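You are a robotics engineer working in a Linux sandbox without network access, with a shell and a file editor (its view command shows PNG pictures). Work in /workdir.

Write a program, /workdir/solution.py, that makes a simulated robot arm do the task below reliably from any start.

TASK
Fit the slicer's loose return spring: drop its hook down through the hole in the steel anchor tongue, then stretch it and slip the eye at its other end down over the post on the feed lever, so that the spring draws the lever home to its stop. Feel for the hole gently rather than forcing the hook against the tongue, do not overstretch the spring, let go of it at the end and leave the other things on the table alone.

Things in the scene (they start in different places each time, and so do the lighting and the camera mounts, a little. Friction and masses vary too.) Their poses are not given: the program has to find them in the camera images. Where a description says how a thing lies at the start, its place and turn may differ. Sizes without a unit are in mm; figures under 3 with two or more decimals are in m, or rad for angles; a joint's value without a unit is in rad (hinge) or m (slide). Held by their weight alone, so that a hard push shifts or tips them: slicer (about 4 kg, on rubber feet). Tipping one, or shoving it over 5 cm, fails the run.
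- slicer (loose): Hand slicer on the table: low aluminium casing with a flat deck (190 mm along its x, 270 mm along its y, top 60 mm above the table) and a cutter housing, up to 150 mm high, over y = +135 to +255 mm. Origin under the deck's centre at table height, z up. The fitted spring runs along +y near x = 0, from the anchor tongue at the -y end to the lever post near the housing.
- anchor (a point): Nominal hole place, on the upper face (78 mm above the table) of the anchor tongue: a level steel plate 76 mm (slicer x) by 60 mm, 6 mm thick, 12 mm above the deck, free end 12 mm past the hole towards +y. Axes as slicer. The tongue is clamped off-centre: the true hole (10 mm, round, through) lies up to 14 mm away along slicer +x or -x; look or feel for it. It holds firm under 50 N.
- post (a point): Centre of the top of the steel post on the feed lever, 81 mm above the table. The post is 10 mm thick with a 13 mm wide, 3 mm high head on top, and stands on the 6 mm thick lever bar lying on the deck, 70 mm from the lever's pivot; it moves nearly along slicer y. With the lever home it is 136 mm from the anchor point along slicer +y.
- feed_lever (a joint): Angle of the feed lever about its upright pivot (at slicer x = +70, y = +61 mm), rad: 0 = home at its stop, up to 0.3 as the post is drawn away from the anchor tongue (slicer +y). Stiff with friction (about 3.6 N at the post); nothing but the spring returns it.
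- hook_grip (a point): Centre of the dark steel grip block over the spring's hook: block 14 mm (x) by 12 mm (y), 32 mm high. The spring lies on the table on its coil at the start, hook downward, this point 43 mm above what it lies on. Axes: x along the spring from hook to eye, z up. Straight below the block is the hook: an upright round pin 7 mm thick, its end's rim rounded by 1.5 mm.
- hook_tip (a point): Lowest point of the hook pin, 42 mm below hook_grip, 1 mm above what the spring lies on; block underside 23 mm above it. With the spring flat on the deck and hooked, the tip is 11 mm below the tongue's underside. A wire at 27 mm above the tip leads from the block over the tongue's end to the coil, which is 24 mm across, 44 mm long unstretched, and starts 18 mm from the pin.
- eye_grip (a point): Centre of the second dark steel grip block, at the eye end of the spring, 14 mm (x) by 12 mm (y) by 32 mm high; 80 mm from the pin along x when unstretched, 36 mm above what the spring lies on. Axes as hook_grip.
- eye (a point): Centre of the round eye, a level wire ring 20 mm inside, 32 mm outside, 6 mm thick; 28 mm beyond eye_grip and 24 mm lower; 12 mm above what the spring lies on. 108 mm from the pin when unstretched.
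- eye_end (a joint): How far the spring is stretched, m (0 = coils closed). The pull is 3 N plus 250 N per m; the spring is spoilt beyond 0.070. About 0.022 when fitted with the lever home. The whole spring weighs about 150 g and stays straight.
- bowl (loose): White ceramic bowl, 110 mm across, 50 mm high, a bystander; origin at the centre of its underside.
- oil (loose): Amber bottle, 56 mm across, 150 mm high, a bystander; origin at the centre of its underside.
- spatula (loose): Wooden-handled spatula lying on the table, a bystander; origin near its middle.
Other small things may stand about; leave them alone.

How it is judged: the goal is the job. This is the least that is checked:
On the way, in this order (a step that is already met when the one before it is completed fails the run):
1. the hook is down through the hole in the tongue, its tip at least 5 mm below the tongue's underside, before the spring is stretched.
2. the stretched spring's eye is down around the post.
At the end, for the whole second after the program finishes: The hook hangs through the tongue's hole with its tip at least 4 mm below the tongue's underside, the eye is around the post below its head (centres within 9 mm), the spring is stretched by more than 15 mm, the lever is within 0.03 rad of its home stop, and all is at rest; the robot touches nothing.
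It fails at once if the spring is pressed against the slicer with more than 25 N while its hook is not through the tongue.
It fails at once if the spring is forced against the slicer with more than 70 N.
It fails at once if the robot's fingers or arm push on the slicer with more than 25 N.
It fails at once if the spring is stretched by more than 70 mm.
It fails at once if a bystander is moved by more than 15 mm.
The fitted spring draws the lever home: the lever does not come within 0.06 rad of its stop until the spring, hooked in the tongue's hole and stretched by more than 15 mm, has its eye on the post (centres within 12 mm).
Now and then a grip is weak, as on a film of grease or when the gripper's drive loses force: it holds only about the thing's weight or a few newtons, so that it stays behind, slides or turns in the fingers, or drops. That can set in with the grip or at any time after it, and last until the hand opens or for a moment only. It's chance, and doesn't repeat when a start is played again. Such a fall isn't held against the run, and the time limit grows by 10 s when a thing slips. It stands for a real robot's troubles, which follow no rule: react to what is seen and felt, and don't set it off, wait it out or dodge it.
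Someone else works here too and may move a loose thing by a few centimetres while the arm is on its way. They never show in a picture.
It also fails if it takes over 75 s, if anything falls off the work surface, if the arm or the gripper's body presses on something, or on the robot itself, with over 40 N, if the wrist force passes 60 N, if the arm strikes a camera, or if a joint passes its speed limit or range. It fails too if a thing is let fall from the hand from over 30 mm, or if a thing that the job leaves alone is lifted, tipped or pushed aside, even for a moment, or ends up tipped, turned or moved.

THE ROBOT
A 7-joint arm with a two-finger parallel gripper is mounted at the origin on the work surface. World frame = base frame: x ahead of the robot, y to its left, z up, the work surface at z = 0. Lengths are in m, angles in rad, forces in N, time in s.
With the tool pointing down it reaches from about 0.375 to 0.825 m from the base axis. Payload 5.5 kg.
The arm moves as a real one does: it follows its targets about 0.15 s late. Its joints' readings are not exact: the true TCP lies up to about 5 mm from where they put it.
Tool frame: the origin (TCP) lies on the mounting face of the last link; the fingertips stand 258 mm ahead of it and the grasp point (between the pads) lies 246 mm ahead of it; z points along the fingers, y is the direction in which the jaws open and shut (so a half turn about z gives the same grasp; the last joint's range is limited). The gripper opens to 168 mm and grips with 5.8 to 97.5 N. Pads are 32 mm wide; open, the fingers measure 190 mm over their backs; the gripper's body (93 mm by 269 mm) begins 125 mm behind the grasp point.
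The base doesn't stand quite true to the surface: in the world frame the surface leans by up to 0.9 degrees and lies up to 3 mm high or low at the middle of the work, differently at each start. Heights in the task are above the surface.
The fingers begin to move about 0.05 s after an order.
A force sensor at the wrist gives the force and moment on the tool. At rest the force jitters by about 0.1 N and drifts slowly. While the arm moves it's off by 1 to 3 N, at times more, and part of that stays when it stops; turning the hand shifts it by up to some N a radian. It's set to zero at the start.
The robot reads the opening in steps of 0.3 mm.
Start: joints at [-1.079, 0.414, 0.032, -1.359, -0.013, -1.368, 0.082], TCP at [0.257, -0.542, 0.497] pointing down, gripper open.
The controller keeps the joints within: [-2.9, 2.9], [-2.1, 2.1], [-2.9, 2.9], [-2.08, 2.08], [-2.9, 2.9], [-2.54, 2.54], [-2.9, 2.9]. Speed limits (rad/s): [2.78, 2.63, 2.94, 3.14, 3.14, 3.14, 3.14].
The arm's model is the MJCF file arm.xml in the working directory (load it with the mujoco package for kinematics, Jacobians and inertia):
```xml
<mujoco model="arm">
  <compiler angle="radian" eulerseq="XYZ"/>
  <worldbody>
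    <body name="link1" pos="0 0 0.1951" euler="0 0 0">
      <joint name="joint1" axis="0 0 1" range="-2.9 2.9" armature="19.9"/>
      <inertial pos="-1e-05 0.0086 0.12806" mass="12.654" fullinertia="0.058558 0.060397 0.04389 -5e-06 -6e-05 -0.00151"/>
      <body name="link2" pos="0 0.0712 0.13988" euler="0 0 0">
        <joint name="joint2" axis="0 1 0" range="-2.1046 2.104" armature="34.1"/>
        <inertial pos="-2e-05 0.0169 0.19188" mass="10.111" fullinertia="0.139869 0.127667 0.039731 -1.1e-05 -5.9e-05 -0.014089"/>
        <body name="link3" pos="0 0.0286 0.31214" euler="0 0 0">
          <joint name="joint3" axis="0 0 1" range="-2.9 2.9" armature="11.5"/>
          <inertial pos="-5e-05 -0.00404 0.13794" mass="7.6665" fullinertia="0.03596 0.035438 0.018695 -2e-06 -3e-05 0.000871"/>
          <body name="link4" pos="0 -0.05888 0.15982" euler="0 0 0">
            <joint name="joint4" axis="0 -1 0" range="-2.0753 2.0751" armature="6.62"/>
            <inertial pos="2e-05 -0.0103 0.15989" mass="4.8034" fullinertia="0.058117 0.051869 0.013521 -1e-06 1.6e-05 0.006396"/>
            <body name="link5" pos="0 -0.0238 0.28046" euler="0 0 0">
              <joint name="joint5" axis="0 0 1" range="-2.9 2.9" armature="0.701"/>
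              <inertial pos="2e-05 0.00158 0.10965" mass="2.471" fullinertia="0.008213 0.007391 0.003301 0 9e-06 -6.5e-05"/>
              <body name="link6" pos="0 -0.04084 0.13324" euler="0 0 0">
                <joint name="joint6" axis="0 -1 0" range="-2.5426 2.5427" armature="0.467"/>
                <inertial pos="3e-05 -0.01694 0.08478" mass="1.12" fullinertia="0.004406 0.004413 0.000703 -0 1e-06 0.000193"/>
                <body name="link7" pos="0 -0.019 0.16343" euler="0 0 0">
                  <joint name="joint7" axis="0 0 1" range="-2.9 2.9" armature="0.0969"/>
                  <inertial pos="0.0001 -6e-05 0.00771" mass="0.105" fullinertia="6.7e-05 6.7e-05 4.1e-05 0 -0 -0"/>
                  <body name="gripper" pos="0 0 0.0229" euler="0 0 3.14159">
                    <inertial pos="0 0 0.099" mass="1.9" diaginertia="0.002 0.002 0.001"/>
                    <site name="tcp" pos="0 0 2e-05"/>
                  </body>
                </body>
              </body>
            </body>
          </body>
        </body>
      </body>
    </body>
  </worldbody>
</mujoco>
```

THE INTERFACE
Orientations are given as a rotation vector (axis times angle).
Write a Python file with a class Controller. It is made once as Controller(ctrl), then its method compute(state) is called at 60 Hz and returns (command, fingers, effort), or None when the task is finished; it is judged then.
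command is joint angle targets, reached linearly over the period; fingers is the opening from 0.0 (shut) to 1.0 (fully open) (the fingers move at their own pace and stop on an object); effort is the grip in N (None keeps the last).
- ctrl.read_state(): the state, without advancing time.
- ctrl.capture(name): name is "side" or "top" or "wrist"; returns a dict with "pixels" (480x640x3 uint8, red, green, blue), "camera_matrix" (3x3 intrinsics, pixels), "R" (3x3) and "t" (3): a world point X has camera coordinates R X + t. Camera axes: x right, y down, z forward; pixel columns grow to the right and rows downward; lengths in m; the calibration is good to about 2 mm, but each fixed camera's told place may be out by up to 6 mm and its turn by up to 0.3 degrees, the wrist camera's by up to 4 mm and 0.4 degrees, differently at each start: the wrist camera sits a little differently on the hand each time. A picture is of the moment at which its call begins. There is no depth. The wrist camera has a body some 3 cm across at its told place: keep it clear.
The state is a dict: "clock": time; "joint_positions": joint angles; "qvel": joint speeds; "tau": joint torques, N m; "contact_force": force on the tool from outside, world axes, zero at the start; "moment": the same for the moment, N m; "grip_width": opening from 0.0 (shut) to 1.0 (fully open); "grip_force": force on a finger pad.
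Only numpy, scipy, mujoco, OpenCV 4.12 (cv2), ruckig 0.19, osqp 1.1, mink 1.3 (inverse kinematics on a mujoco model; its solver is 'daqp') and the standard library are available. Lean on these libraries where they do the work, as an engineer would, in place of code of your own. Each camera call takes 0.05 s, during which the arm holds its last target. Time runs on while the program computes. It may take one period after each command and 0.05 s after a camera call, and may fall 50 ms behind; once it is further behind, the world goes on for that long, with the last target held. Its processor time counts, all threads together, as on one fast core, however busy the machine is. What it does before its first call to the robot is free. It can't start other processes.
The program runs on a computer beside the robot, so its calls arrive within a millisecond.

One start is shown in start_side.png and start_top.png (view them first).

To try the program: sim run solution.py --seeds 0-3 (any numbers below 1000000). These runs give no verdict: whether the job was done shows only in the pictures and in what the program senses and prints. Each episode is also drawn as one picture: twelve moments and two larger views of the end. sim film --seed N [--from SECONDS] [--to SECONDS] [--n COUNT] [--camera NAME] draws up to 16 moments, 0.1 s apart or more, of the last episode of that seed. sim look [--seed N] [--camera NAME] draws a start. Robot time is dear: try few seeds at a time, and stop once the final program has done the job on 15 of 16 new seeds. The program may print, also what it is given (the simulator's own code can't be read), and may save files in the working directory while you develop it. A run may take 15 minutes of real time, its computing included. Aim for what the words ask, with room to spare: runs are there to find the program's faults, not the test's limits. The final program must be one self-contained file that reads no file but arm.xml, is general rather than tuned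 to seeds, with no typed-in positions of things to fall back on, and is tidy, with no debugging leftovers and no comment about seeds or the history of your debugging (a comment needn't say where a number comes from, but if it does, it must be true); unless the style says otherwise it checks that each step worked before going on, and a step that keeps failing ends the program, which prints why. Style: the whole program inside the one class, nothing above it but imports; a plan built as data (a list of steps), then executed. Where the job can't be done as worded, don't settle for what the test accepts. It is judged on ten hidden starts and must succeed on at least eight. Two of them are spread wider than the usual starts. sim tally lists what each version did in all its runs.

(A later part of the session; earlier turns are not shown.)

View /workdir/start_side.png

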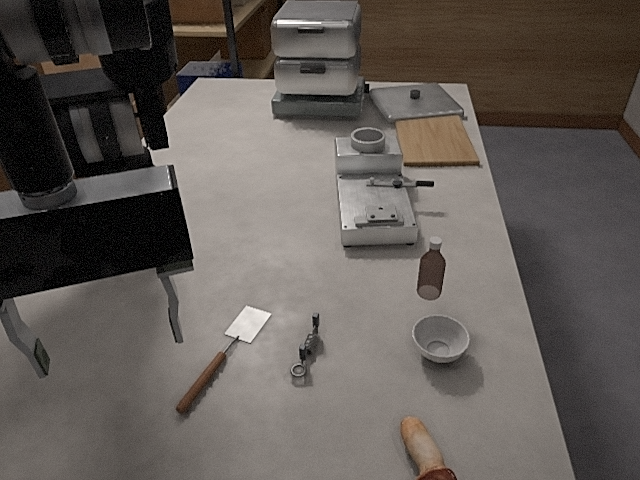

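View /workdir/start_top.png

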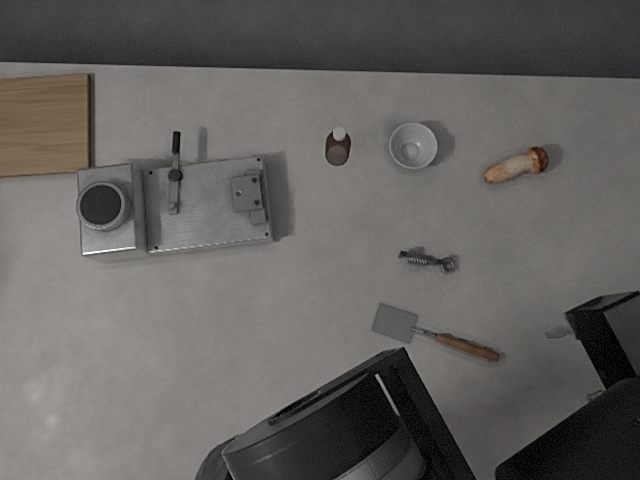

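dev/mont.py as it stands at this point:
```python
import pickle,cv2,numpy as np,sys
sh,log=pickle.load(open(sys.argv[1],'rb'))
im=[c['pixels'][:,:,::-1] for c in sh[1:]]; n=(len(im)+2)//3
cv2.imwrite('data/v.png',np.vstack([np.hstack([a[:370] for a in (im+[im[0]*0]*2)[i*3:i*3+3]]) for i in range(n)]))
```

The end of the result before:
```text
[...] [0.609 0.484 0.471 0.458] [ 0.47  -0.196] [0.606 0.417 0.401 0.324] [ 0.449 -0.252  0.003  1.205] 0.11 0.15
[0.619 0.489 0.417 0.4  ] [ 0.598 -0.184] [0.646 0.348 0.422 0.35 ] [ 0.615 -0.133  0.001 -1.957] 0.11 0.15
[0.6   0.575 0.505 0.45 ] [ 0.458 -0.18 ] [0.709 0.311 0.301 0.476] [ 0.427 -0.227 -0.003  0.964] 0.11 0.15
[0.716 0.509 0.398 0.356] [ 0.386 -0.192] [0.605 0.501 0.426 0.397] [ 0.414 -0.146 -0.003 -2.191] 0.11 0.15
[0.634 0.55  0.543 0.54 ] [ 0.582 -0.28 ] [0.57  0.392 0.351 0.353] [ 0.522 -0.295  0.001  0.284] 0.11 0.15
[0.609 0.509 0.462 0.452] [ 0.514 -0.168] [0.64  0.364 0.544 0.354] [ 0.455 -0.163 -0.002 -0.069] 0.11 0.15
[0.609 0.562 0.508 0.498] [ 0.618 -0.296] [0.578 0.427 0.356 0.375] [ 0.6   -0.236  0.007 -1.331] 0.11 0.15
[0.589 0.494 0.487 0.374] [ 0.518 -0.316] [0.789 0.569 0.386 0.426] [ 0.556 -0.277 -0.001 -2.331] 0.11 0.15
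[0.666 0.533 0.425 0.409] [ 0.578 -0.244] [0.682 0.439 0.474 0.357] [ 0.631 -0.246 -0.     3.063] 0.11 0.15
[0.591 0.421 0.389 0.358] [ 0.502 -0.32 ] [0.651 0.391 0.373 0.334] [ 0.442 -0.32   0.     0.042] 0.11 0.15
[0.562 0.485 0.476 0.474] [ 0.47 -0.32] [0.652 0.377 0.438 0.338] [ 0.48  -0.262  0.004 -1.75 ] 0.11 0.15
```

```bash
cd /workdir; cat > solution.py <<'E'
import cv2
import mink
import mujoco
import numpy as np
import ruckig
from scipy.spatial.transform import Rotation


class Controller:
    """Fits the slicer's return spring: hook into the tongue, then eye over the post.

    A pose is (x, y, z, yaw, pitch, roll), with a seventh figure for a model's sliding part.
    The hand's frame has its origin at the grasp point and z up the fingers; the wrist camera
    looks along its +x side. The spring's frame has its origin at hook_grip.
    """

    class Failed(Exception):
        """A step did not work. `resume` names the step to go on from, if not the plan's usual one."""

        def __init__(self, why, resume=None):
            super().__init__(why)
            self.resume = resume

    DT = 1 / 60
    STROKE = 0.168
    GRASP_POINT = 0.246
    JAW_GAP = 0.036
    GRIP = 70.0
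    TRAVEL_Z = 0.21
    DECK_Z = 0.060

    TIP = np.array([0, 0, -0.042])
    EYE_GRIP = np.array([0.080, 0, -0.007])
    EYE = np.array([0.108, 0, -0.031])
    REST_Z = 0.043
    ANCHOR = np.array([0, -0.075, 0.078])
    PIVOT = np.array([0.070, 0.061, 0])
    POST = np.array([-0.070, 0, 0.081])

    SPRING_SEEN = 0.5
    SLICER_SEEN = 0.45

    def __init__(self, ctrl):
        cv2.setNumThreads(1)
        self.rng = np.random.default_rng(0)
        self.build_models()
        self.arm = mujoco.MjModel.from_xml_path("arm.xml")
        self.arm_data = mujoco.MjData(self.arm)
        self.config = mink.Configuration(self.arm)
        self.reach = mink.FrameTask("tcp", "site", position_cost=1.0, orientation_cost=0.5)
        self.posture = mink.PostureTask(self.arm, cost=[0, 0, 0.004, 0, 0, 0, 0.004])
        self.limits = [mink.ConfigurationLimit(self.arm, min_distance_from_limits=0.04)]

        self.ctrl = ctrl
        self.state = ctrl.read_state()
        self.config.update(self.state["joint_positions"])
        self.target = self.pose_of(self.hand())
        self.home = self.target.copy()
        self.gap, self.effort = self.STROKE, self.GRIP
        self.forces = [self.state["contact_force"]]
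        self.mount = np.eye(4)
        self.slicer = self.spring = self.held = self.hole = self.lever = None
        self.spots = []

        # Step, the step to go back to if it fails, and how often it may fail.
        self.plan = [
            (self.calibrate_camera, self.calibrate_camera, 2),
            (self.survey, self.survey, 2),
            (self.find_spring, self.survey, 3),
            (self.grasp_hook, self.let_go, 4),
            (self.lift_spring, self.let_go, 4),
            (self.find_slicer, self.find_slicer, 3),
            (self.find_hole, self.find_slicer, 3),
            (self.insert_hook, self.find_hole, 4),
            (self.release_hook, self.let_go, 4),
            (self.grasp_eye, self.let_go, 4),
            (self.stretch_spring, self.let_go, 4),
            (self.lower_eye, self.stretch_spring, 4),
            (self.release_eye, self.let_go, 3),
            (self.check_result, self.find_spring, 3),
        ]
        # Steps that are only reached after a failure, and the step that follows each.
        self.detours = {self.let_go: self.find_spring}
        self.run = self.execute()

    def compute(self, state):
        self.state = state
        self.forces = self.forces[-11:] + [state["contact_force"]]
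        try:
            next(self.run)
        except StopIteration:
            return None
        return self.config.q, self.gap / self.STROKE, self.effort

    def execute(self):
        steps = [step for step, _, _ in self.plan]
        follows = {**dict(zip(steps, steps[1:] + [None])), **self.detours}
        rules = {step: (back, allowed) for step, back, allowed in self.plan}
        failures = {}
        step = steps[0]
        while step:
            try:
                step = (yield from step()) or follows[step]
            except self.Failed as failure:
                back, allowed = rules.get(step, (self.let_go, 3))
                failures[step] = failures.get(step, 0) + 1
                print(f"{self.state['clock']:.1f} s: {step.__name__}: {failure}")
                if failures[step] > allowed:
                    print(f"Giving up: {step.__name__} keeps failing.")
                    return
                step = failure.resume or back
        print(f"{self.state['clock']:.1f} s: the spring is fitted and the lever is home.")

    # ---- Steps

    def calibrate_camera(self):
        """Find how the wrist camera really sits on the hand, from where it sees the open pads."""
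        yield
        self.mount = np.eye(4)
        view = self.look()
        y = 500 * self.width()
        pads = np.vstack([self.line((-14.4, y, -10.5), (14.4, y, -10.5), 20, dark=1),
                          self.line((-14.4, y, 32), (-14.4, y, -10.5), 20, dark=1),
                          self.line((14.4, -y, -10.5), (-14.4, -y, -10.5), 20, dark=1),
                          self.line((-14.4, -y, -10.5), (-14.4, -y, 32), 20, dark=1)])
        pose, score = self.fit(pads, self.from_hand(view), np.zeros(7), [0.003] * 3 + [0.006, 0, 0, 0])
        self.note("pads", pose, score)
        if score < 0.7:
            raise self.Failed("the wrist camera does not see the pads")
        self.mount = self.frame(pose)

    def survey(self):
        """Find the slicer and likely places for the spring in the top picture."""
        if np.linalg.norm(self.target[:3] - self.home[:3]) > 0.01:
            yield from self.travel(self.home)
        view = self.look("top")
        self.slicer, score = self.search(self.slicer_model, self.hub_mark, view, (0.6, 0), (0.35, 0.6), 0)
        self.note("top slicer", self.slicer, score)
        if score < 0.6:
            raise self.Failed("no slicer in the top picture")
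        found = []
        for spot, likeness in self.spring_spots(view):
            pose, score = self.search(self.spring_model, self.block_mark, view, spot, 0.04, self.REST_Z)
            found.append((likeness + score, pose))
        self.spots = [pose for _, pose in sorted(found, key=lambda f: -f[0])]
        self.note("spots", self.spots[0], [f[0] for f in found])

    def find_spring(self):
        """Look closely at each likely place until the spring is seen."""
        self.gap = self.JAW_GAP
        while self.spots:
            spot = self.spots.pop(0)
            yield from self.travel([*self.at(spot, (-0.03, 0, 0))[:2], self.TRAVEL_Z, spot[3], 0, 0])
            view = self.look()
            pose, score = self.search(self.spring_model, self.block_mark, view,
                                      self.at(spot, self.EYE_GRIP)[:2], 0.12, self.REST_Z)
            pose, score = self.fit(self.spring_model, view, pose, [0.002, 0.002, 0.005, 0.02, 0.03, 0.03, 0])
            self.note("spring", pose, score)
            if score > self.SPRING_SEEN:
                self.spring = pose
                return
        raise self.Failed("the spring is not where it was expected")

    def grasp_hook(self):
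        yield from self.travel([*self.spring[:2], self.TRAVEL_Z - 0.02, self.spring[3], 0, 0], settle=False)
        yield from self.grasp(self.spring_model, np.zeros(3))

    def lift_spring(self):
        yield from self.move(self.raised(self.TRAVEL_Z - self.target[2]))
        self.look_at_held(self.look())

    def find_slicer(self):
        yield from self.travel(self.over_slicer((0.04, -0.12, self.TRAVEL_Z)))
        view = self.look()
        self.look_at_held(view)
        self.locate_slicer(view)

    def find_hole(self):
        """Look straight down through the hole, past the side of the held spring."""
        side = self.slicer[6] + 0.034
        yield from self.move(self.over_slicer((side, -0.135, 0.148)))
        view = self.look()
        self.look_at_held(view)
        self.refit_slicer(view)
        pose, score = self.fit(self.tongue_model, view, self.slicer, [0.001, 0.001, 0, 0, 0, 0, 0])
        self.note("tongue", pose, score)
        if score < self.SLICER_SEEN:
            raise self.Failed("the hole is not to be seen")
        self.hole = self.at(pose, self.ANCHOR + [pose[6], 0, 0])

    def insert_hook(self):
        """Dab the hook down on the hole, following the rim's push or a ring pattern when it is stopped."""
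        toward = self.at(self.slicer, self.PIVOT + self.POST + [0, 0.02, 0]) - self.hole
        upright = self.frame([0, 0, 0, np.arctan2(toward[1], toward[0]), 0, 0])

        def hand_for(xy, depth):
            upright[:3, 3] = np.array([*xy, self.hole[2] - depth]) - self.TIP
            return self.pose_of(upright @ np.linalg.inv(self.frame(self.held)))

        pattern = [r * np.array([np.cos(a), np.sin(a)]) for r, n in ((0.003, 6), (0.0055, 6))
                   for a in np.arange(n) * 2 * np.pi / n + 100 * r]
        xy = self.hole[:2].copy()
        yield from self.move(hand_for(xy, -0.012), settle=False)
        yield from self.move(hand_for(xy, -0.003), speed=0.05)
        rest = yield from self.resting_force()
        for _ in range(16):
            push = yield from self.press(hand_for(xy, 0.004), rest, 0.005, 2.0)
            if push is None:
                push = yield from self.press(hand_for(xy, 0.016), rest, 0.012, 3.0)
            depth = self.hole[2] - (self.hand() @ self.frame(self.held) @ [*self.TIP, 1])[2]
            self.note("dab", xy - self.hole[:2], depth, push, self.force() - rest)
            if depth > 0.013:
                before = self.held
                self.look_at_held(self.look())
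                if np.linalg.norm(self.at(before, self.TIP) - self.at(self.held, self.TIP)) < 0.004:
                    return
                break
            yield from self.move(hand_for(xy, depth - 0.0015), speed=0.03, settle=False)
            sideways = np.linalg.norm(push[:2])
            if sideways > 0.4 * push[2] or depth > 0.004:
                xy = xy + 0.001 * push[:2] / sideways
            elif pattern:
                xy = self.hole[:2] + pattern.pop(0)
            else:
                break
            yield from self.move(hand_for(xy, depth - 0.0015), speed=0.03)
        yield from self.move(self.raised(0.035), speed=0.1)
        raise self.Failed("the hook did not go down through the hole")

    def release_hook(self):
        self.spring = np.r_[self.pose_of(self.hand() @ self.frame(self.held)), 0]
        yield from self.open_hand()
        yield from self.move(self.raised(0.05), speed=0.15)
        self.refit_spring(self.spring_model, self.look())
        if not self.hooked():
            raise self.Failed("the hook did not stay in the hole")

    def grasp_eye(self):
        yield from self.grasp(self.eye_model, self.EYE_GRIP, self.locate_lever)
        self.look_at_held(self.look(), self.eye_model)
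        self.slack = yield from self.resting_force()
        self.bearing = self.aim(self.eye_now()).T @ self.hand()[:3, :3]

    def stretch_spring(self):
        """Tip the spring up about its hook until the eye clears the post, and draw the eye out over it."""
        over = self.post() + [0, 0, 0.008]
        if np.linalg.norm(over - self.hole) - self.EYE[0] > 0.062:
            raise self.Failed("the post is too far away for the spring")
        yield from self.move(self.hand_for_eye([*self.eye_now()[:2], over[2]]), speed=0.05, settle=False)
        for _ in range(3):
            yield from self.move(self.hand_for_eye(over), speed=0.05)
            self.look_at_held(self.look(), self.eye_model)
            self.check_pull()
            self.note("miss", self.eye_now() - over)
            if np.linalg.norm(self.eye_now() - over) < 0.0015:
                return
        raise self.Failed("the eye keeps shifting in the fingers")

    def lower_eye(self):
        rest = yield from self.resting_force()
        push = yield from self.press(self.hand_for_eye(self.post() - [0, 0, 0.008]), rest, 0.012, 6.0)
        yield from self.settle()
        self.look_at_held(self.look(), self.eye_model)
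        self.check_pull()
        self.note("lowered", self.eye_now() - self.post(), push, self.force() - rest)
        if self.eye_now()[2] > self.post()[2] - 0.0062:
            yield from self.move(self.raised(0.008), speed=0.05)
            self.locate_lever(self.look())
            raise self.Failed("the eye did not go down past the post's head")

    def release_eye(self):
        """Give way to the spring so that it does not snap back, and leave the last of the way to it."""
        post = self.post(0.08)
        toward = (post - self.hole) / np.linalg.norm(post - self.hole)
        yield from self.move(self.hand_for_eye(post - 0.005 * toward - [0, 0, 0.008]), speed=0.03)
        self.note("eased", self.force() - self.slack)
        yield from self.open_hand()
        yield from self.move(self.raised(0.05), speed=0.15, settle=False)

    def check_result(self):
        yield from self.move(self.over_slicer((0, -0.06, self.TRAVEL_Z)))
        view = self.look()
        self.refit_slicer(view)
        self.locate_lever(view)
        toward = self.post() - self.hole
        guess = [*self.hole[:2], self.hole[2] + 0.025, np.arctan2(toward[1], toward[0]), 0, 0,
                 np.linalg.norm(toward[:2]) - 0.0065 - self.EYE[0]]
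        self.spring, score = self.fit(self.spring_model, view, guess, [0.002] * 3 + [0.02, 0.02, 0.04, 0.003])
        self.spots = [self.spring]
        eye = self.at(self.spring, self.EYE + [self.spring[6], 0, 0]) - self.post()
        self.note("result", self.spring, score, eye, self.lever_angle())
        if score < self.SPRING_SEEN or not self.hooked() or np.linalg.norm(eye[:2]) > 0.009 or eye[2] > -0.003:
            raise self.Failed("the spring is not on both the tongue and the post")
        if self.lever_angle() > 0.03:
            raise self.Failed("the lever is not home", self.check_result)

    def let_go(self):
        yield from self.open_hand()
        self.spots = [self.target.copy()]

    # ---- Parts of steps

    def grasp(self, model, block, also_see=None):
        """Come down on a grip block, looking again on the way, and close on it."""
        self.gap = self.JAW_GAP
        for height in (0.055, 0.003):
            above = [*self.at(self.spring, block) + [0, 0, height], self.spring[3], 0, 0]
            yield from self.move(above, speed=0.25 if height > 0.01 else 0.1, guard=15)
            view = self.look()
            self.refit_spring(model, view)
            if also_see and height > 0.01:
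                also_see(view)
        yield from self.move([*self.at(self.spring, block) + [0, 0, 0.003], self.spring[3], 0, 0], speed=0.05)
        self.held = np.r_[self.pose_of(np.linalg.inv(self.hand()) @ self.frame(self.spring), 0), 0]
        self.gap, self.effort = 0.0, self.GRIP
        yield from self.wait(0.5)
        if not self.holding():
            raise self.Failed(f"the fingers closed to {1000 * self.width():.1f} mm, not on the block")

    def open_hand(self):
        self.gap = self.JAW_GAP
        yield from self.wait(0.4)
        self.held = None

    def holding(self):
        return 0.010 < self.width() < 0.015

    def check_pull(self):
        toward = self.eye_now() - self.hole
        length = np.linalg.norm(toward)
        pull, due = (self.slack - self.force()) @ toward / length, 3 + 250 * (length - self.EYE[0])
        self.note("pull", pull, due)
        if pull < 0.5 * due:
            raise self.Failed(f"the spring pulls with {pull:.1f} N instead of {due:.1f} N", self.let_go)

    def hooked(self):
        off = self.at(self.spring, self.TIP) - self.hole
        self.note("tip", off)
        return np.linalg.norm(off[:2]) < 0.005 and off[2] < -0.011

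    def eye_now(self):
        return (self.hand() @ self.frame(self.held) @ [*self.EYE, 1])[:3]

    def aim(self, eye):
        """The turn that points x from the middle of the hole at the eye."""
        d = eye - self.hole + [0, 0, 0.003]
        return self.frame([0, 0, 0, np.arctan2(d[1], d[0]), -np.arctan2(d[2], np.hypot(*d[:2])), 0])[:3, :3]

    def hand_for_eye(self, eye):
        """The hand's pose that puts the eye there while the hook stays down in the hole."""
        hand = np.eye(4)
        hand[:3, :3] = self.aim(np.asarray(eye)) @ self.bearing
        hand[:3, 3] = eye - hand[:3, :3] @ self.at(self.held, self.EYE)
        return self.pose_of(hand)

    def lever_angle(self):
        return self.slicer[3] - self.lever[3]

    def post(self, angle=None):
        """The post's top as last seen, or as it will be at the given lever angle."""
        pose = self.lever.copy()
        if angle is not None:
            pose[3] = self.slicer[3] - angle
        return self.at(pose, self.POST)

    def over_slicer(self, point):
        return [*self.at(self.slicer, point), self.slicer[3] + np.pi / 2, 0, 0]

    # ---- Seeing the things

    def locate_slicer(self, view):
        model = np.vstack([self.slicer_model, self.tongue_model])
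        found = [self.search(self.slicer_model, mark, view, self.at(self.slicer, mark[1])[:2], 0.07, self.slicer[2])
                 for mark in (self.hub_mark, self.screw_mark)]
        pose = max(found, key=lambda f: f[1])[0]
        poses = np.tile(pose, (41, 1))
        poses[:, 6] = np.linspace(-0.016, 0.016, 41)
        self.slicer = poses[self.match(model, view, poses).argmax()]
        self.refit_slicer(view)

    def refit_slicer(self, view):
        model = self.in_sight(np.vstack([self.slicer_model, self.tongue_model]), view, self.slicer)
        pose, score = self.fit(model, view, self.slicer, [0.002, 0.002, 0.003, 0.01, 0.008, 0.008, 0.001])
        self.note("slicer", pose, score)
        if score < self.SLICER_SEEN:
            raise self.Failed("the slicer is not where it was expected")
        self.slicer = pose

    def locate_lever(self, view):
        poses = np.tile([*self.at(self.slicer, self.PIVOT), *self.slicer[3:6], 0], (80, 1))
        poses[:, 3] -= np.linspace(-0.03, 0.33, 80)
        guess = poses[self.match(self.lever_model, view, poses).argmax()]
        pose, score = self.fit(self.in_sight(self.lever_model, view, guess), view, guess,
                               [0.0015, 0.0015, 0, 0.015, 0, 0, 0])
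        self.note("lever", pose, score, self.slicer[3] - pose[3], pose[:3] - guess[:3])
        if score < self.SLICER_SEEN:
            raise self.Failed("the lever is not where it was expected")
        self.lever = pose

    def refit_spring(self, model, view):
        pose, score = self.fit(model, view, self.spring, [0.002, 0.002, 0.002, 0.02, 0.015, 0.02, 0])
        self.note("spring", pose, score)
        if score < self.SPRING_SEEN:
            raise self.Failed("the spring is not where it was expected")
        self.spring = pose

    def look_at_held(self, view, model=None):
        """Update where the spring sits in the hand."""
        if not self.holding():
            raise self.Failed("the spring has slipped out of the fingers", self.let_go)
        model = self.held_model if model is None else model
        pose, score = self.fit(model, self.from_hand(view), self.held, [0.002, 0.001, 0.0015, 0.02, 0.015, 0.01, 0])
        self.note("held", pose, score)
        if score < self.SPRING_SEEN:
            raise self.Failed("the spring has turned in the fingers", self.let_go)
        self.held = pose

    def spring_spots(self, view):
        """Places off the slicer where a grey, finely detailed bar of the spring's size lies on plain ground."""
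        cell, corner = 0.004, np.array([0.25, -0.6])
        rgb = cv2.GaussianBlur(view["pixels"].astype(np.float32), (0, 0), 0.8)
        gray = rgb.mean(2)
        busy = np.tanh(np.sqrt(np.abs(cv2.cornerMinEigenVal(gray, 7))) / (0.06 * np.median(gray)))
        colour = np.clip((np.ptp(rgb, axis=2) / (gray + 10) - 0.2) / 0.15, 0, 1)
        plane = view["P"] @ [[cell, 0, corner[0]], [0, cell, corner[1]], [0, 0, 0.02], [0, 0, 1]]
        busy, colour = (cv2.warpPerspective(m, plane, (165, 300), flags=cv2.INTER_LINEAR | cv2.WARP_INVERSE_MAP)
                        for m in (busy, colour))
        y, x = np.mgrid[-25:26, -25:26] * cell
        heat = np.full(busy.shape, -1, np.float32)
        for a in np.arange(18) * np.pi / 18:
            along, across = x * np.cos(a) + y * np.sin(a), y * np.cos(a) - x * np.sin(a)
            away = np.hypot(np.maximum(abs(along) - 0.05, 0), across)
            bar, ground = away < 0.012, (away > 0.028) & (away < 0.044)
            heat = np.maximum(heat, cv2.filter2D(busy * (1 - colour), -1, bar / bar.sum())
                              - cv2.filter2D(busy, -1, ground / ground.sum()))
        rows, cols = np.nonzero(heat == cv2.dilate(heat, np.ones((25, 25))))
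        spots = [(corner + cell * np.array([c, r]), heat[r, c]) for r, c in zip(rows, cols)]
        spots = [s for s in spots if 0.33 < np.hypot(*s[0]) < 0.87 and not self.on_slicer(s[0], 0.015)]
        return sorted(spots, key=lambda s: -s[1])[:4]

    def on_slicer(self, point, margin):
        x, y = (np.linalg.inv(self.frame(self.slicer)) @ [*point[:2], 0, 1])[:2]
        return abs(x) < 0.095 + margin and -0.135 - margin < y < 0.255 + margin

    # ---- Edge models, given in mm. A row holds: point, tangent, slide direction, how surely dark to the left.

    @staticmethod
    def edges(points, tangents, slide=(0, 0, 0), dark=0.0):
        return np.hstack([points / 1000, tangents, np.tile([*slide, dark], (len(points), 1))]).astype(np.float32)

    def circle(self, x, y, z, radius, n, **kind):
        a = np.arange(n) * 2 * np.pi / n
        rim = np.c_[np.cos(a), np.sin(a), np.zeros(n)]
        return self.edges([x, y, z] + radius * rim, np.cross([0, 0, 1], rim), **kind)

    def line(self, start, end, n, **kind):
        along = np.subtract(end, start)
        points = start + np.outer((np.arange(n) + 0.5) / n, along)
        return self.edges(points, np.tile(along / np.linalg.norm(along), (n, 1)), **kind)

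    def sides(self, x0, x1, y0, y1, z, n, **kind):
        """The two edges of a level rectangle that run along x."""
        return np.vstack([self.line((x0, y0, z), (x1, y0, z), n, **kind),
                          self.line((x1, y1, z), (x0, y1, z), n, **kind)])

    def ends(self, x0, x1, y0, y1, z, n, **kind):
        """The two edges of a level rectangle that run along y."""
        return np.vstack([self.line((x1, y0, z), (x1, y1, z), n, **kind),
                          self.line((x0, y1, z), (x0, y0, z), n, **kind)])

    def box(self, *shape, **kind):
        return np.vstack([self.sides(*shape, **kind), self.ends(*shape, **kind)])

    def build_models(self):
        x = (1, 0, 0)
        ring = np.vstack([self.circle(108, 0, -31, 15.7, 36, slide=x, dark=0.4),
                          self.circle(108, 0, -31, 9.7, 24, slide=x, dark=-0.4)])
        coil = self.sides(19, 61, -11.5, 11.5, -31, 10, dark=0.4)
        self.eye_model = np.vstack([ring, self.box(73, 87, -6, 6, 8.5, 6, slide=x, dark=0.8)])
        self.spring_model = np.vstack([self.eye_model, coil, self.box(-7, 7, -6, 6, 15.5, 7, dark=0.8)])
        self.held_model = np.vstack([self.eye_model, coil, self.ends(-7, 7, -5, 3, 15.5, 10, dark=0.8)])

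        hub = self.circle(0, 0, 65, 14.7, 20, dark=1)
        screws = [self.circle(a, b, 61, 3.9, 14, dark=0.8) for a in (-85, 85) for b in (-125, 115)]
        self.slicer_model = np.vstack([*screws,
                                       self.circle(70, 61, 65, 14.7, 20, dark=1),
                                       self.circle(0, 195, 150, 41.5, 24, dark=1),
                                       self.ends(-92, 92, -130, 130, 59, 12),
                                       self.line((-90, -132, 59), (90, -132, 59), 10)])
        self.tongue_model = np.vstack([self.circle(0, -75, 76.5, 5.2, 30, slide=x, dark=0.8),
                                       self.circle(-25, -111, 83, 5.5, 12, slide=x, dark=0.8),
                                       self.circle(25, -111, 83, 5.5, 12, slide=x, dark=0.8),
                                       self.box(-38, 38, -123, -63, 77.5, 5, slide=x)])
        self.lever_model = np.vstack([hub, self.circle(-70, 0, 80.5, 6.4, 20),
                                      self.sides(-80, -18, -9, 9, 65.5, 10),
                                      self.sides(54, 100, -8, 8, 68, 10, dark=1)])

        # Marks to start a search from: a dark round spot and its place on the model.
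        self.block_mark = self.circle(0, 0, 0, 7, 12, dark=1), np.array([0.080, 0, 0.007])
        self.hub_mark = self.circle(0, 0, 0, 14.5, 20, dark=1), np.array([0.070, 0.061, 0.065])
        self.screw_mark = self.circle(0, 0, 0, 3.9, 10, dark=1), np.array([-0.085, -0.125, 0.061])

    # ---- Matching models to pictures

    def look(self, camera="wrist"):
        """Take a picture: its contrast-normalised slopes, and the matrix that projects the world into it."""
        self.state = self.ctrl.read_state()
        picture = self.ctrl.capture(camera)
        gray = cv2.cvtColor(picture["pixels"], cv2.COLOR_RGB2GRAY).astype(np.float32)
        gray = cv2.GaussianBlur(gray, (0, 0), 0.7)
        gx, gy = (cv2.Sobel(gray, cv2.CV_32F, *d, scale=1 / 8) for d in ((1, 0), (0, 1)))
        contrast = np.sqrt(cv2.GaussianBlur(gx * gx + gy * gy, (0, 0), 2.5) + 3.0 ** 2)
        P, hand = picture["camera_matrix"] @ np.c_[picture["R"], picture["t"]], self.hand()
        if camera == "wrist":
            P = P @ hand @ self.mount @ np.linalg.inv(hand)
        return {"slope": np.dstack([gx / contrast, gy / contrast]), "pixels": picture["pixels"], "P": P,
                "focal": picture["camera_matrix"][0, 0], "hand": hand}

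    @staticmethod
    def from_hand(view):
        """The same view, for poses given in the hand's frame."""
        return {**view, "P": view["P"] @ view["hand"]}

    @staticmethod
    def project(model, view, poses):
        """Pixel places and pixel tangents of the model's points, one row for each pose."""
        turn = view["P"][:, :3] @ Rotation.from_euler("ZYX", poses[:, 3:6]).as_matrix()
        shift = poses[:, :3] @ view["P"][:, :3].T + view["P"][:, 3]
        full = np.concatenate([turn, turn * poses[:, 6, None, None], shift[:, :, None]], 2).astype(np.float32)
        h = full @ np.c_[model[:, :3], model[:, 6:9], np.ones(len(model), np.float32)].T
        d = full[:, :, :3] @ model[:, 3:6].T
        u, v = h[:, 0] / h[:, 2], h[:, 1] / h[:, 2]
        return u, v, d[:, 0] - u * d[:, 2], d[:, 1] - v * d[:, 2]

    def in_sight(self, model, view, pose):
        """The model's points that lie in the wrist picture and are not behind the gripper's body."""
        u, v = (a[0] for a in self.project(model, view, np.array([pose]))[:2])
        seen = (u > 3) & (u < 636) & (v > 3) & (v < 325)
        if seen.sum() < 30:
            raise self.Failed("too little of the slicer is in the picture")
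        return model[seen]

    def match(self, model, view, poses):
        """How well the picture's edges agree with the model at each pose: 0 by chance, near 1 if it is there."""
        scores, dark = [], model[:, 9]
        for part in np.array_split(poses, 1 + len(poses) * len(model) // 50000):
            u, v, du, dv = self.project(model, view, part)
            slope = cv2.remap(view["slope"], u, v, cv2.INTER_LINEAR)
            size = np.sqrt(du * du + dv * dv)
            across = (slope[..., 1] * du - slope[..., 0] * dv) / size
            along = (slope[..., 0] * du + slope[..., 1] * dv) / size
            scores.append((dark * across + (1 - abs(dark)) * (abs(across) - abs(along))).mean(1))
        return np.concatenate(scores)

    def fit(self, model, view, guess, spread, rounds=14, n=250):
        """The best pose near a guess and its score, by cross-entropy search."""
        guess, spread = np.asarray(guess, float), np.asarray(spread, float)
        free = np.flatnonzero(spread)
        mean, cov = np.zeros(len(free)), np.eye(len(free))
        best = mean
        share = np.log(n // 10 + 0.5) - np.log(np.arange(n // 10) + 1)
        share /= share.sum()
        for i in range(rounds):
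            draws = self.rng.multivariate_normal(mean, cov, n if i else 6 * n)
            draws[0], draws[1] = best, mean
            poses = np.tile(guess, (len(draws), 1))
            poses[:, free] += draws * spread[free]
            scores = self.match(model, view, poses)
            order = np.argsort(0.004 * (draws ** 2).sum(1) - scores)[:len(share)]
            elite, best = draws[order], draws[order[0]]
            mean = share @ elite
            cov = 0.15 * cov + 1.1 * ((elite - mean).T * share) @ (elite - mean)
        return poses[order[0]], float(scores[order[0]])

    def search(self, model, mark, view, centre, reach, z):
        """The best level pose at height z: spot the mark within reach of centre, then swing the model about it."""
        spot_model, offset = mark
        step = 1.2 * (view["P"] @ [*centre, z + offset[2], 1])[2] / view["focal"]
        xs, ys = (c + np.arange(-r, r, step) for c, r in zip(centre, np.broadcast_to(reach, 2)))
        spots = np.zeros((len(xs), len(ys), 7))
        spots[..., 0], spots[..., 1], spots[..., 2] = xs[:, None], ys, z + offset[2]
        heat = self.match(spot_model, view, spots.reshape(-1, 7)).reshape(spots.shape[:2])
        peaks = heat == cv2.dilate(heat, np.ones((7, 7)))
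        spots = spots[peaks][np.argsort(-heat[peaks])[:20]]
        turn = step / np.hypot(*offset[:2])
        yaws = np.arange(-np.pi, np.pi, 1.2 * turn)
        swing = np.zeros((len(yaws), 7))
        swing[:, :3], swing[:, 3] = -Rotation.from_euler("z", yaws[:, None]).apply(offset), yaws
        poses = spots[:, None] + swing
        scores = self.match(model, view, poses.reshape(-1, 7)).reshape(len(spots), -1)
        peaks = (scores >= np.roll(scores, 1, 1)) & (scores >= np.roll(scores, -1, 1))
        found = [self.fit(model, view, pose, [step, step, 0.004, turn, 0, 0, 0], rounds=5, n=80)
                 for pose in poses[peaks][np.argsort(-scores[peaks])[:10]]]
        return max(found, key=lambda f: f[1])

    # ---- Frames and readings

    @staticmethod
    def frame(pose):
        matrix = np.eye(4)
        matrix[:3, :3], matrix[:3, 3] = Rotation.from_euler("ZYX", pose[3:6]).as_matrix(), pose[:3]
        return matrix

    @staticmethod
    def pose_of(matrix, _=None):
        return np.r_[matrix[:3, 3], Rotation.from_matrix(matrix[:3, :3]).as_euler("ZYX")]

    def at(self, pose, point):
        return (self.frame(pose) @ [*point, 1])[:3]

    def hand(self):
        self.arm_data.qpos[:] = self.state["joint_positions"]
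        mujoco.mj_kinematics(self.arm, self.arm_data)
        tool, matrix = self.arm_data.site_xmat[0].reshape(3, 3), np.eye(4)
        matrix[:3, :3] = tool * [1, -1, -1]
        matrix[:3, 3] = self.arm_data.site_xpos[0] + self.GRASP_POINT * tool[:, 2]
        return matrix

    def width(self):
        return self.state["grip_width"] * self.STROKE

    def force(self, samples=3):
        return np.mean(self.forces[-samples:], 0)

    def resting_force(self):
        yield from self.wait(0.2)
        return self.force(10)

    # ---- Motion

    def command(self, pose):
        """Set the joint targets for a pose of the hand. The elbow swings out when the last joint runs short."""
        self.target = np.array(pose, float)
        tool = self.frame(pose)[:3, :3] * [1, -1, -1]
        self.reach.set_target(mink.SE3.from_rotation_and_translation(
            mink.SO3.from_matrix(tool), pose[:3] - self.GRASP_POINT * tool[:, 2]))
        for _ in range(2):
            self.posture.set_target(np.r_[np.zeros(6), np.clip(self.config.q[6], -2.6, 2.6)])
            velocity = mink.solve_ik(self.config, [self.reach, self.posture], self.DT, "daqp",
                                     damping=1e-4, limits=self.limits)
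            self.config.integrate_inplace(velocity, self.DT)

    def path(self, goal, speed):
        """The poses, one for each period, of a smooth straight move from the present target."""
        goal = np.array(goal[:6], float)
        middle = np.arctan2(goal[1], goal[0])
        options = goal[3] + 2 * np.pi * np.arange(-2, 3)
        goal[3] = options[np.argmin(abs(options - middle) + 0.05 * abs(options - self.target[3]))]
        move = ruckig.InputParameter(6)
        move.current_position, move.target_position = list(self.target), list(goal)
        move.max_velocity = [speed] * 3 + [1.7, 0.8, 0.8]
        move.max_acceleration = [1.2] * 3 + [5.0] * 3
        move.max_jerk = [8.0] * 3 + [30.0] * 3
        move.synchronization = ruckig.Synchronization.Phase
        curve = ruckig.Trajectory(6)
        ruckig.Ruckig(6).calculate(move, curve)
        for t in np.arange(self.DT, curve.duration + self.DT, self.DT):
            yield np.array(curve.at_time(min(t, curve.duration))[0])

    def move(self, goal, speed=0.4, settle=True, guard=None):
        start = self.force(10)
        for pose in self.path(goal, speed):
            self.command(pose)
            yield
            if guard and self.force()[2] - start[2] > guard:
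                self.command(self.pose_now())
                raise self.Failed("the fingers came down on something")
        if settle:
            yield from self.settle()

    def travel(self, goal, settle=True):
        """Move at a height that clears everything on the table."""
        if self.target[2] < self.TRAVEL_Z - 0.03:
            yield from self.move(self.raised(self.TRAVEL_Z - self.target[2]), settle=False)
        yield from self.move(goal, settle=settle)

    def press(self, goal, rest, speed, limit):
        """Creep to the goal. If pushed back by more than limit, stop there and return the force met."""
        poses = list(self.path(goal, speed))
        for pose in poses + [self.target if not poses else poses[-1]] * 9:
            self.command(pose)
            yield
            if self.force(2)[2] - rest[2] > limit:
                self.command(np.r_[pose[:2], self.hand()[2, 3], pose[3:]])
                yield from self.wait(0.08)
                return self.force(6) - rest
        return None

    def pose_now(self):
        return np.r_[self.hand()[:3, 3], self.target[3:]]

    def raised(self, height):
        return self.target + [0, 0, height, 0, 0, 0]

    def settle(self):
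        yield from self.wait(0.15)
        for _ in range(24):
            if abs(self.state["qvel"]).max() < 0.012:
                return
            yield

    def wait(self, seconds):
        for _ in range(round(seconds / self.DT)):
            yield

    def note(self, *a):
        pass
E
cat > dev/wrap.py <<'E'

import pickle, os, time
Base = Controller
class Controller(Base):
    def __init__(s, ctrl):
        np.set_printoptions(precision=1, suppress=True, linewidth=200)
        s.shots=[]; s.log=[]; s.notes=[]
        super().__init__(ctrl)
    def note(s, name, *a):
        def f(x):
            if x is None: return '-'
            if isinstance(x,str): return x
            x=np.asarray(x,float)
            if x.ndim==0: return '%.4f'%x
            return str(x*1000) if name not in ('spots','eased') and np.abs(x).max()<7 and not (name in('dab','lowered') and np.abs(x).max()>0.05) else str(x)
        print('%.1f'%s.state['clock'], name, *map(f,a))
    def look(s, camera='wrist'):
        v=super().look(camera); s.shots.append(dict(pixels=v['pixels'],P=v['P'],hand=v['hand'],focal=v['focal'],t=s.state['clock'],fits=[],cam=camera,w=s.width())); return v
    def fit(s, model, view, guess, spread, rounds=14, n=250):
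        p,sc=super().fit(model,view,guess,spread,rounds,n)
        if rounds>=10: s.shots[-1]['fits'].append((np.array(s.project(model,view,np.array([p]))[:2])[:,0],sc,p))
        return p,sc
    def compute(s, st):
        r=super().compute(st)
        s.log.append(np.r_[st['clock'],s.target,s.hand()[:3,3],st['contact_force'],st['moment'],s.width(),st['grip_force'],st['joint_positions']])
        if r is None or (st['clock']>72 and not hasattr(s,'dumped')):
            s.dumped=1
            n='data/r_%d.pkl'%(time.time()*100%1e7); pickle.dump((s.shots,np.array(s.log)),open(n,'wb')); print(n)
        return r
E
cat > dev/show.py <<'E'
import pickle,cv2,numpy as np,sys
sh,log=pickle.load(open(sys.argv[1],'rb')); idx=[int(a) for a in sys.argv[2:]]; ims=[]
for i,c in enumerate(sh):
    if idx and i not in idx: continue
    k=(3 if len(idx)==1 else 1.5) if idx else 0.78
    im=cv2.resize(c['pixels'][:350,:,::-1],None,fx=k,fy=k,interpolation=cv2.INTER_CUBIC if k>1 else cv2.INTER_AREA)
    for j,(uv,sc,p) in enumerate(c['fits']):
        for a,b in uv.T: cv2.circle(im,(int((a+.5)*k),int((b+.5)*k)),1 if k>1 else 0,[(0,255,0),(0,0,255),(255,255,0)][j%3],-1)
    cv2.putText(im,'%d t=%.1f '%(i,c['t'])+' '.join('%.2f'%f[1] for f in c['fits'][-4:]),(4,14),0,.5,(0,255,255)); ims.append(im)
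n=min(len(ims),2 if idx else 4); ims+=[ims[0]*0]*(-len(ims)%n)
cv2.imwrite('data/v.png',np.vstack([np.hstack(ims[i:i+n]) for i in range(0,len(ims),n)]))
E
cat > dev/go.sh <<'E'
cd /workdir; cat solution.py dev/wrap.py $2 > dev/dbg.py; sim run dev/dbg.py --seeds $1
E
bash dev/go.sh 1
```

```text
seed 1: stopped at 45.28 s: joint 5 passed its speed limit (45.28 s, 3.11 s of it while the program computed)
  peaks (forces smoothed over 0.04 s; joint_speed as a share of its limit): {'wrist_N': 27.51, 'joint_speed': 1.29}
  printed:
    0.0 pads [-0.9  2.  -1.2  2.5  0.   0.   0. ] 1.6505
    0.1 top slicer [551.3 200.4  -3.8 266.    0.    0.    0. ] 1.0626
    0.1 spots [ 0.5 -0.2  0.  -1.1  0.   0.   0. ] [1.3 0.9 0.8 0.6]
    2.2 spring [  555.2  -246.7    37.3 -1104.7   -18.4   -12.      0. ] 0.7834
    4.0 spring [  555.4  -246.4    36.2 -1103.1   -10.5   -14.9     0. ] 0.7879
    5.0 spring [  555.3  -246.3    36.1 -1104.6   -16.6   -18.4     0. ] 0.7407
    7.0 held [  0.1  -0.   -3.    1.5 -12.2 -16.2   0. ] 1.2370
    9.6 held [  0.3   0.2  -2.7   0.5 -12.8  -9.4   0. ] 0.9751
    9.6 slicer [553.1 194.8  -1.5 267.4   4.7   1.6  -4.8] 1.1262
    10.7 held [  0.3   0.3  -2.7  -2.9 -12.2  -7.2   0. ] 0.8884
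    10.7 slicer [553.1 195.   -1.4 269.2   3.3   1.5  -4.5] 1.1139
    10.7 tongue [553.1 195.   -1.4 269.2   3.3   1.5  -4.5] 0.9938
    14.9 dab [0. 0.] 0.0160 - [-0.4  0.4 -0.1]
    14.9 held [  0.3   0.7  -2.2  -9.9  -6.6 -10.6   0. ] 0.5711
    16.2 spring [ 567.8  122.5  104.8 1773.5   -9.   -29.     0. ] 0.4980
    16.2 s: release_hook: the spring is not where it was expected
    18.0 spring [ 649.7   18.6   41.5 2121.8   -3.4   -2.3    0. ] 0.3062
    18.0 s: find_spring: the spring is not where it was expected
    20.7 top slicer [551.1 200.2  -3.3 265.6   0.    0.    0. ] 1.0660
    20.7 spots [0.7 0.2 0.  2.3 0.  0.  0. ] [0.9 0.5 0.7 0.5]
    24.2 spring [ 567.6  121.6   45.6 1882.1  -28.6  -10.     0. ] 0.4482
    26.5 spring [ 256.  -471.4   37.2 1275.6   40.3   22.7    0. ] 0.4667
    29.5 spring [403.8 351.7  35.6 473.3  17.6 -14.2   0. ] 0.3532
    31.7 spring [ 671.2   35.6   38.4 -758.7  -16.3  -17.     0. ] 0.3502
    31.7 s: find_spring: the spring is not where it was expected
    33.8 top slicer [550.9 200.1  -2.6 265.    0.    0.    0. ] 1.0666
    33.8 spots [0.7 0.2 0.  2.2 0.  0.  0. ] [0.9 0.7 0.5 0.6]
    37.2 spring [ 565.9  121.8   39.3 1879.9  -31.8  -14.1    0. ] 0.4481
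    39.7 spring [  287.4  -381.     39.  -1869.5    20.9    -0.9     0. ] 0.4024
    42.8 spring [588.7 422.2  42.7 362.4 -22.2  -8.2   0. ] 0.2972
seed 1 drawn, picture: /workdir/pics/film_5_1.png
1 run
```

View /workdir/pics/film_5_1.png

```bash
cd /workdir; sim film --seed 1 --from 13 --to 16.3 --n 6 --camera wrist
```

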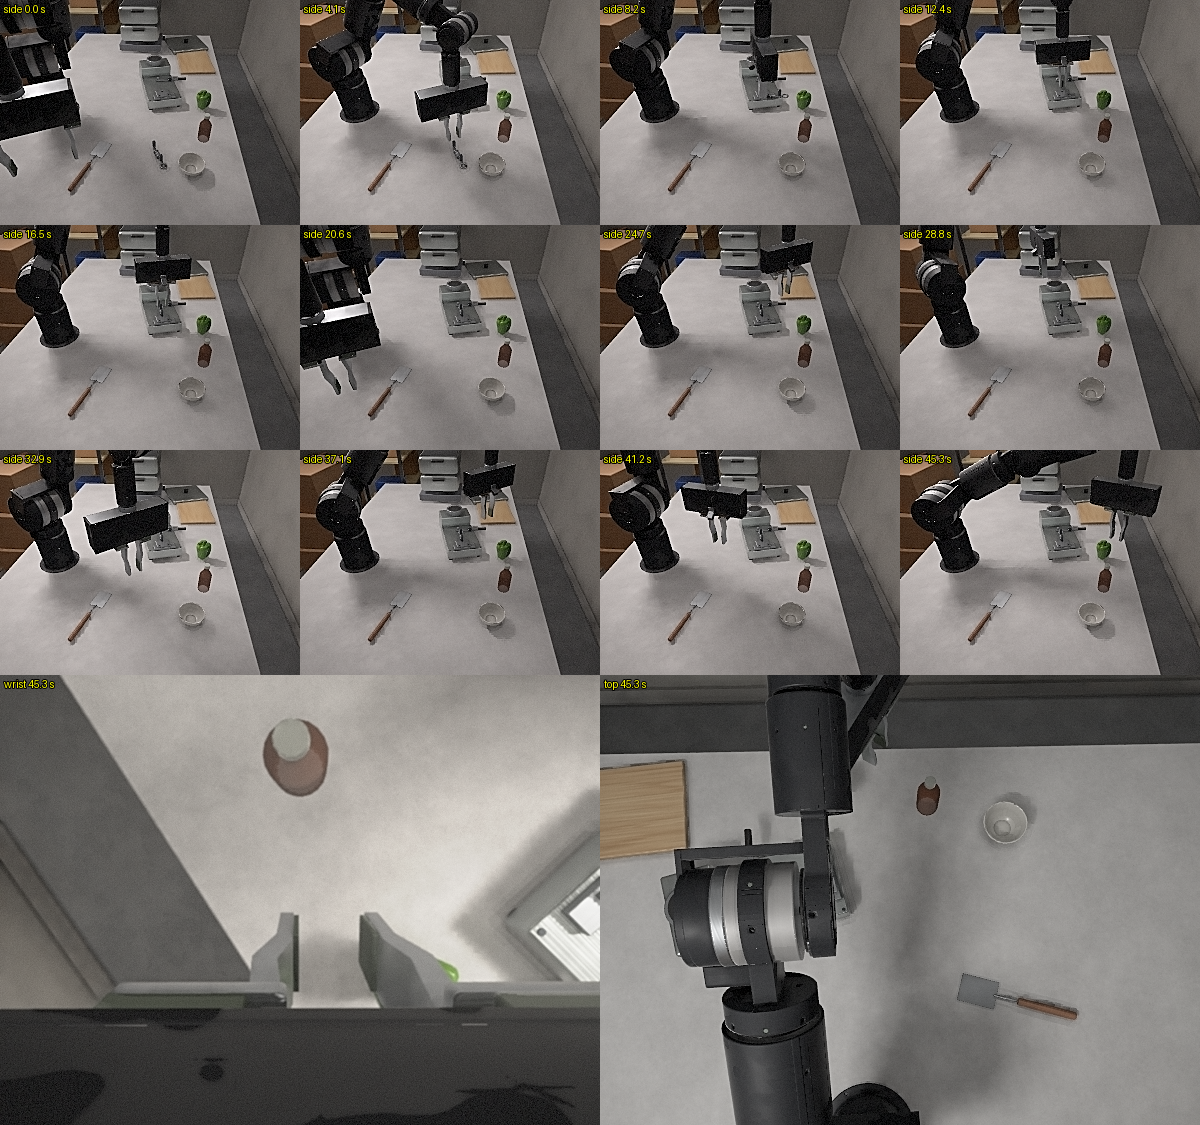

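```text
picture: /workdir/pics/part_0_1.png
```

View /workdir/pics/part_0_1.png

```bash
cd /workdir; sed -i 's/SPRING_SEEN = 0.5/SPRING_SEEN = 0.4/' solution.py; cat > dev/once.py <<'E'
    def execute(s):
        s.plan=[(a,b,0) for a,b,c in s.plan]
        yield from super().execute()
E
bash dev/go.sh 1-2 dev/once.py
```

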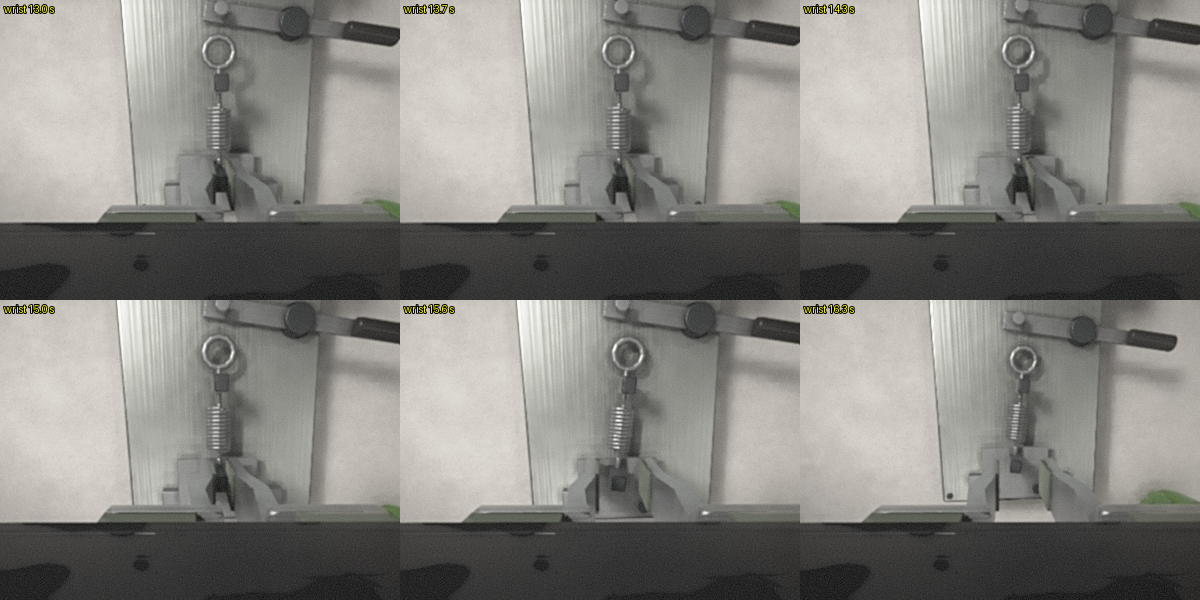

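```text
seed 1: ran (10.87 s, 0.67 s of it while the program computed)
  peaks (forces smoothed over 0.04 s; joint_speed as a share of its limit): {'wrist_N': 4.41, 'joint_speed': 0.44}
  printed:
    0.0 pads [-0.9  2.  -1.2  2.5  0.   0.   0. ] 1.6505
    0.1 top slicer [551.3 200.4  -3.8 266.    0.    0.    0. ] 1.0626
    0.1 spots [ 0.5 -0.2  0.  -1.1  0.   0.   0. ] [1.3 0.9 0.8 0.6]
    2.2 spring [  555.   -246.7    37.  -1103.6   -20.7   -12.8     0. ] 0.7938
    3.9 spring [  555.6  -246.3    35.6 -1106.    -15.5   -12.2     0. ] 0.8000
    4.9 spring [  555.4  -246.3    35.8 -1104.1   -17.5   -18.5     0. ] 0.7287
    6.9 held [  0.5   0.1  -2.   -1.6 -11.3 -15.5   0. ] 1.2599
    9.5 held [  4.5   0.5  -5.4   9.3  -4.3 -14.2   0. ] 0.3496
    9.5 s: find_slicer: the spring has turned in the fingers
    Giving up: find_slicer keeps failing.
    data/r_1981372.pkl
seed 2: ran (5.28 s, 0.68 s of it while the program computed)
  peaks (forces smoothed over 0.04 s; joint_speed as a share of its limit): {'wrist_N': 2.76, 'joint_speed': 0.31}; upsets: ['spring was moved 19 mm at 2.7 s']
  printed:
    0.0 pads [-2.1 -1.7 -2.3 -4.4  0.   0.   0. ] 1.6472
    0.1 top slicer [ 551.9  156.7    6.8 -248.3    0.     0.     0. ] 1.2784
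    0.1 spots [ 0.4 -0.2  0.  -0.6  0.   0.   0. ] [1.2 1.  0.8 0.6]
    2.3 spring [ 403.  -190.8   32.2 -607.3  -30.4    0.9    0. ] 0.7516
    3.9 spring [ 403.1 -188.5   30.6 -596.   -17.2   -5.4    0. ] 0.2054
    3.9 s: grasp_hook: the spring is not where it was expected
    Giving up: grasp_hook keeps failing.
    data/r_1980859.pkl
seed 1 drawn, picture: /workdir/pics/film_7_1.png
seed 2 drawn, picture: /workdir/pics/film_7_2.png
2 run
```

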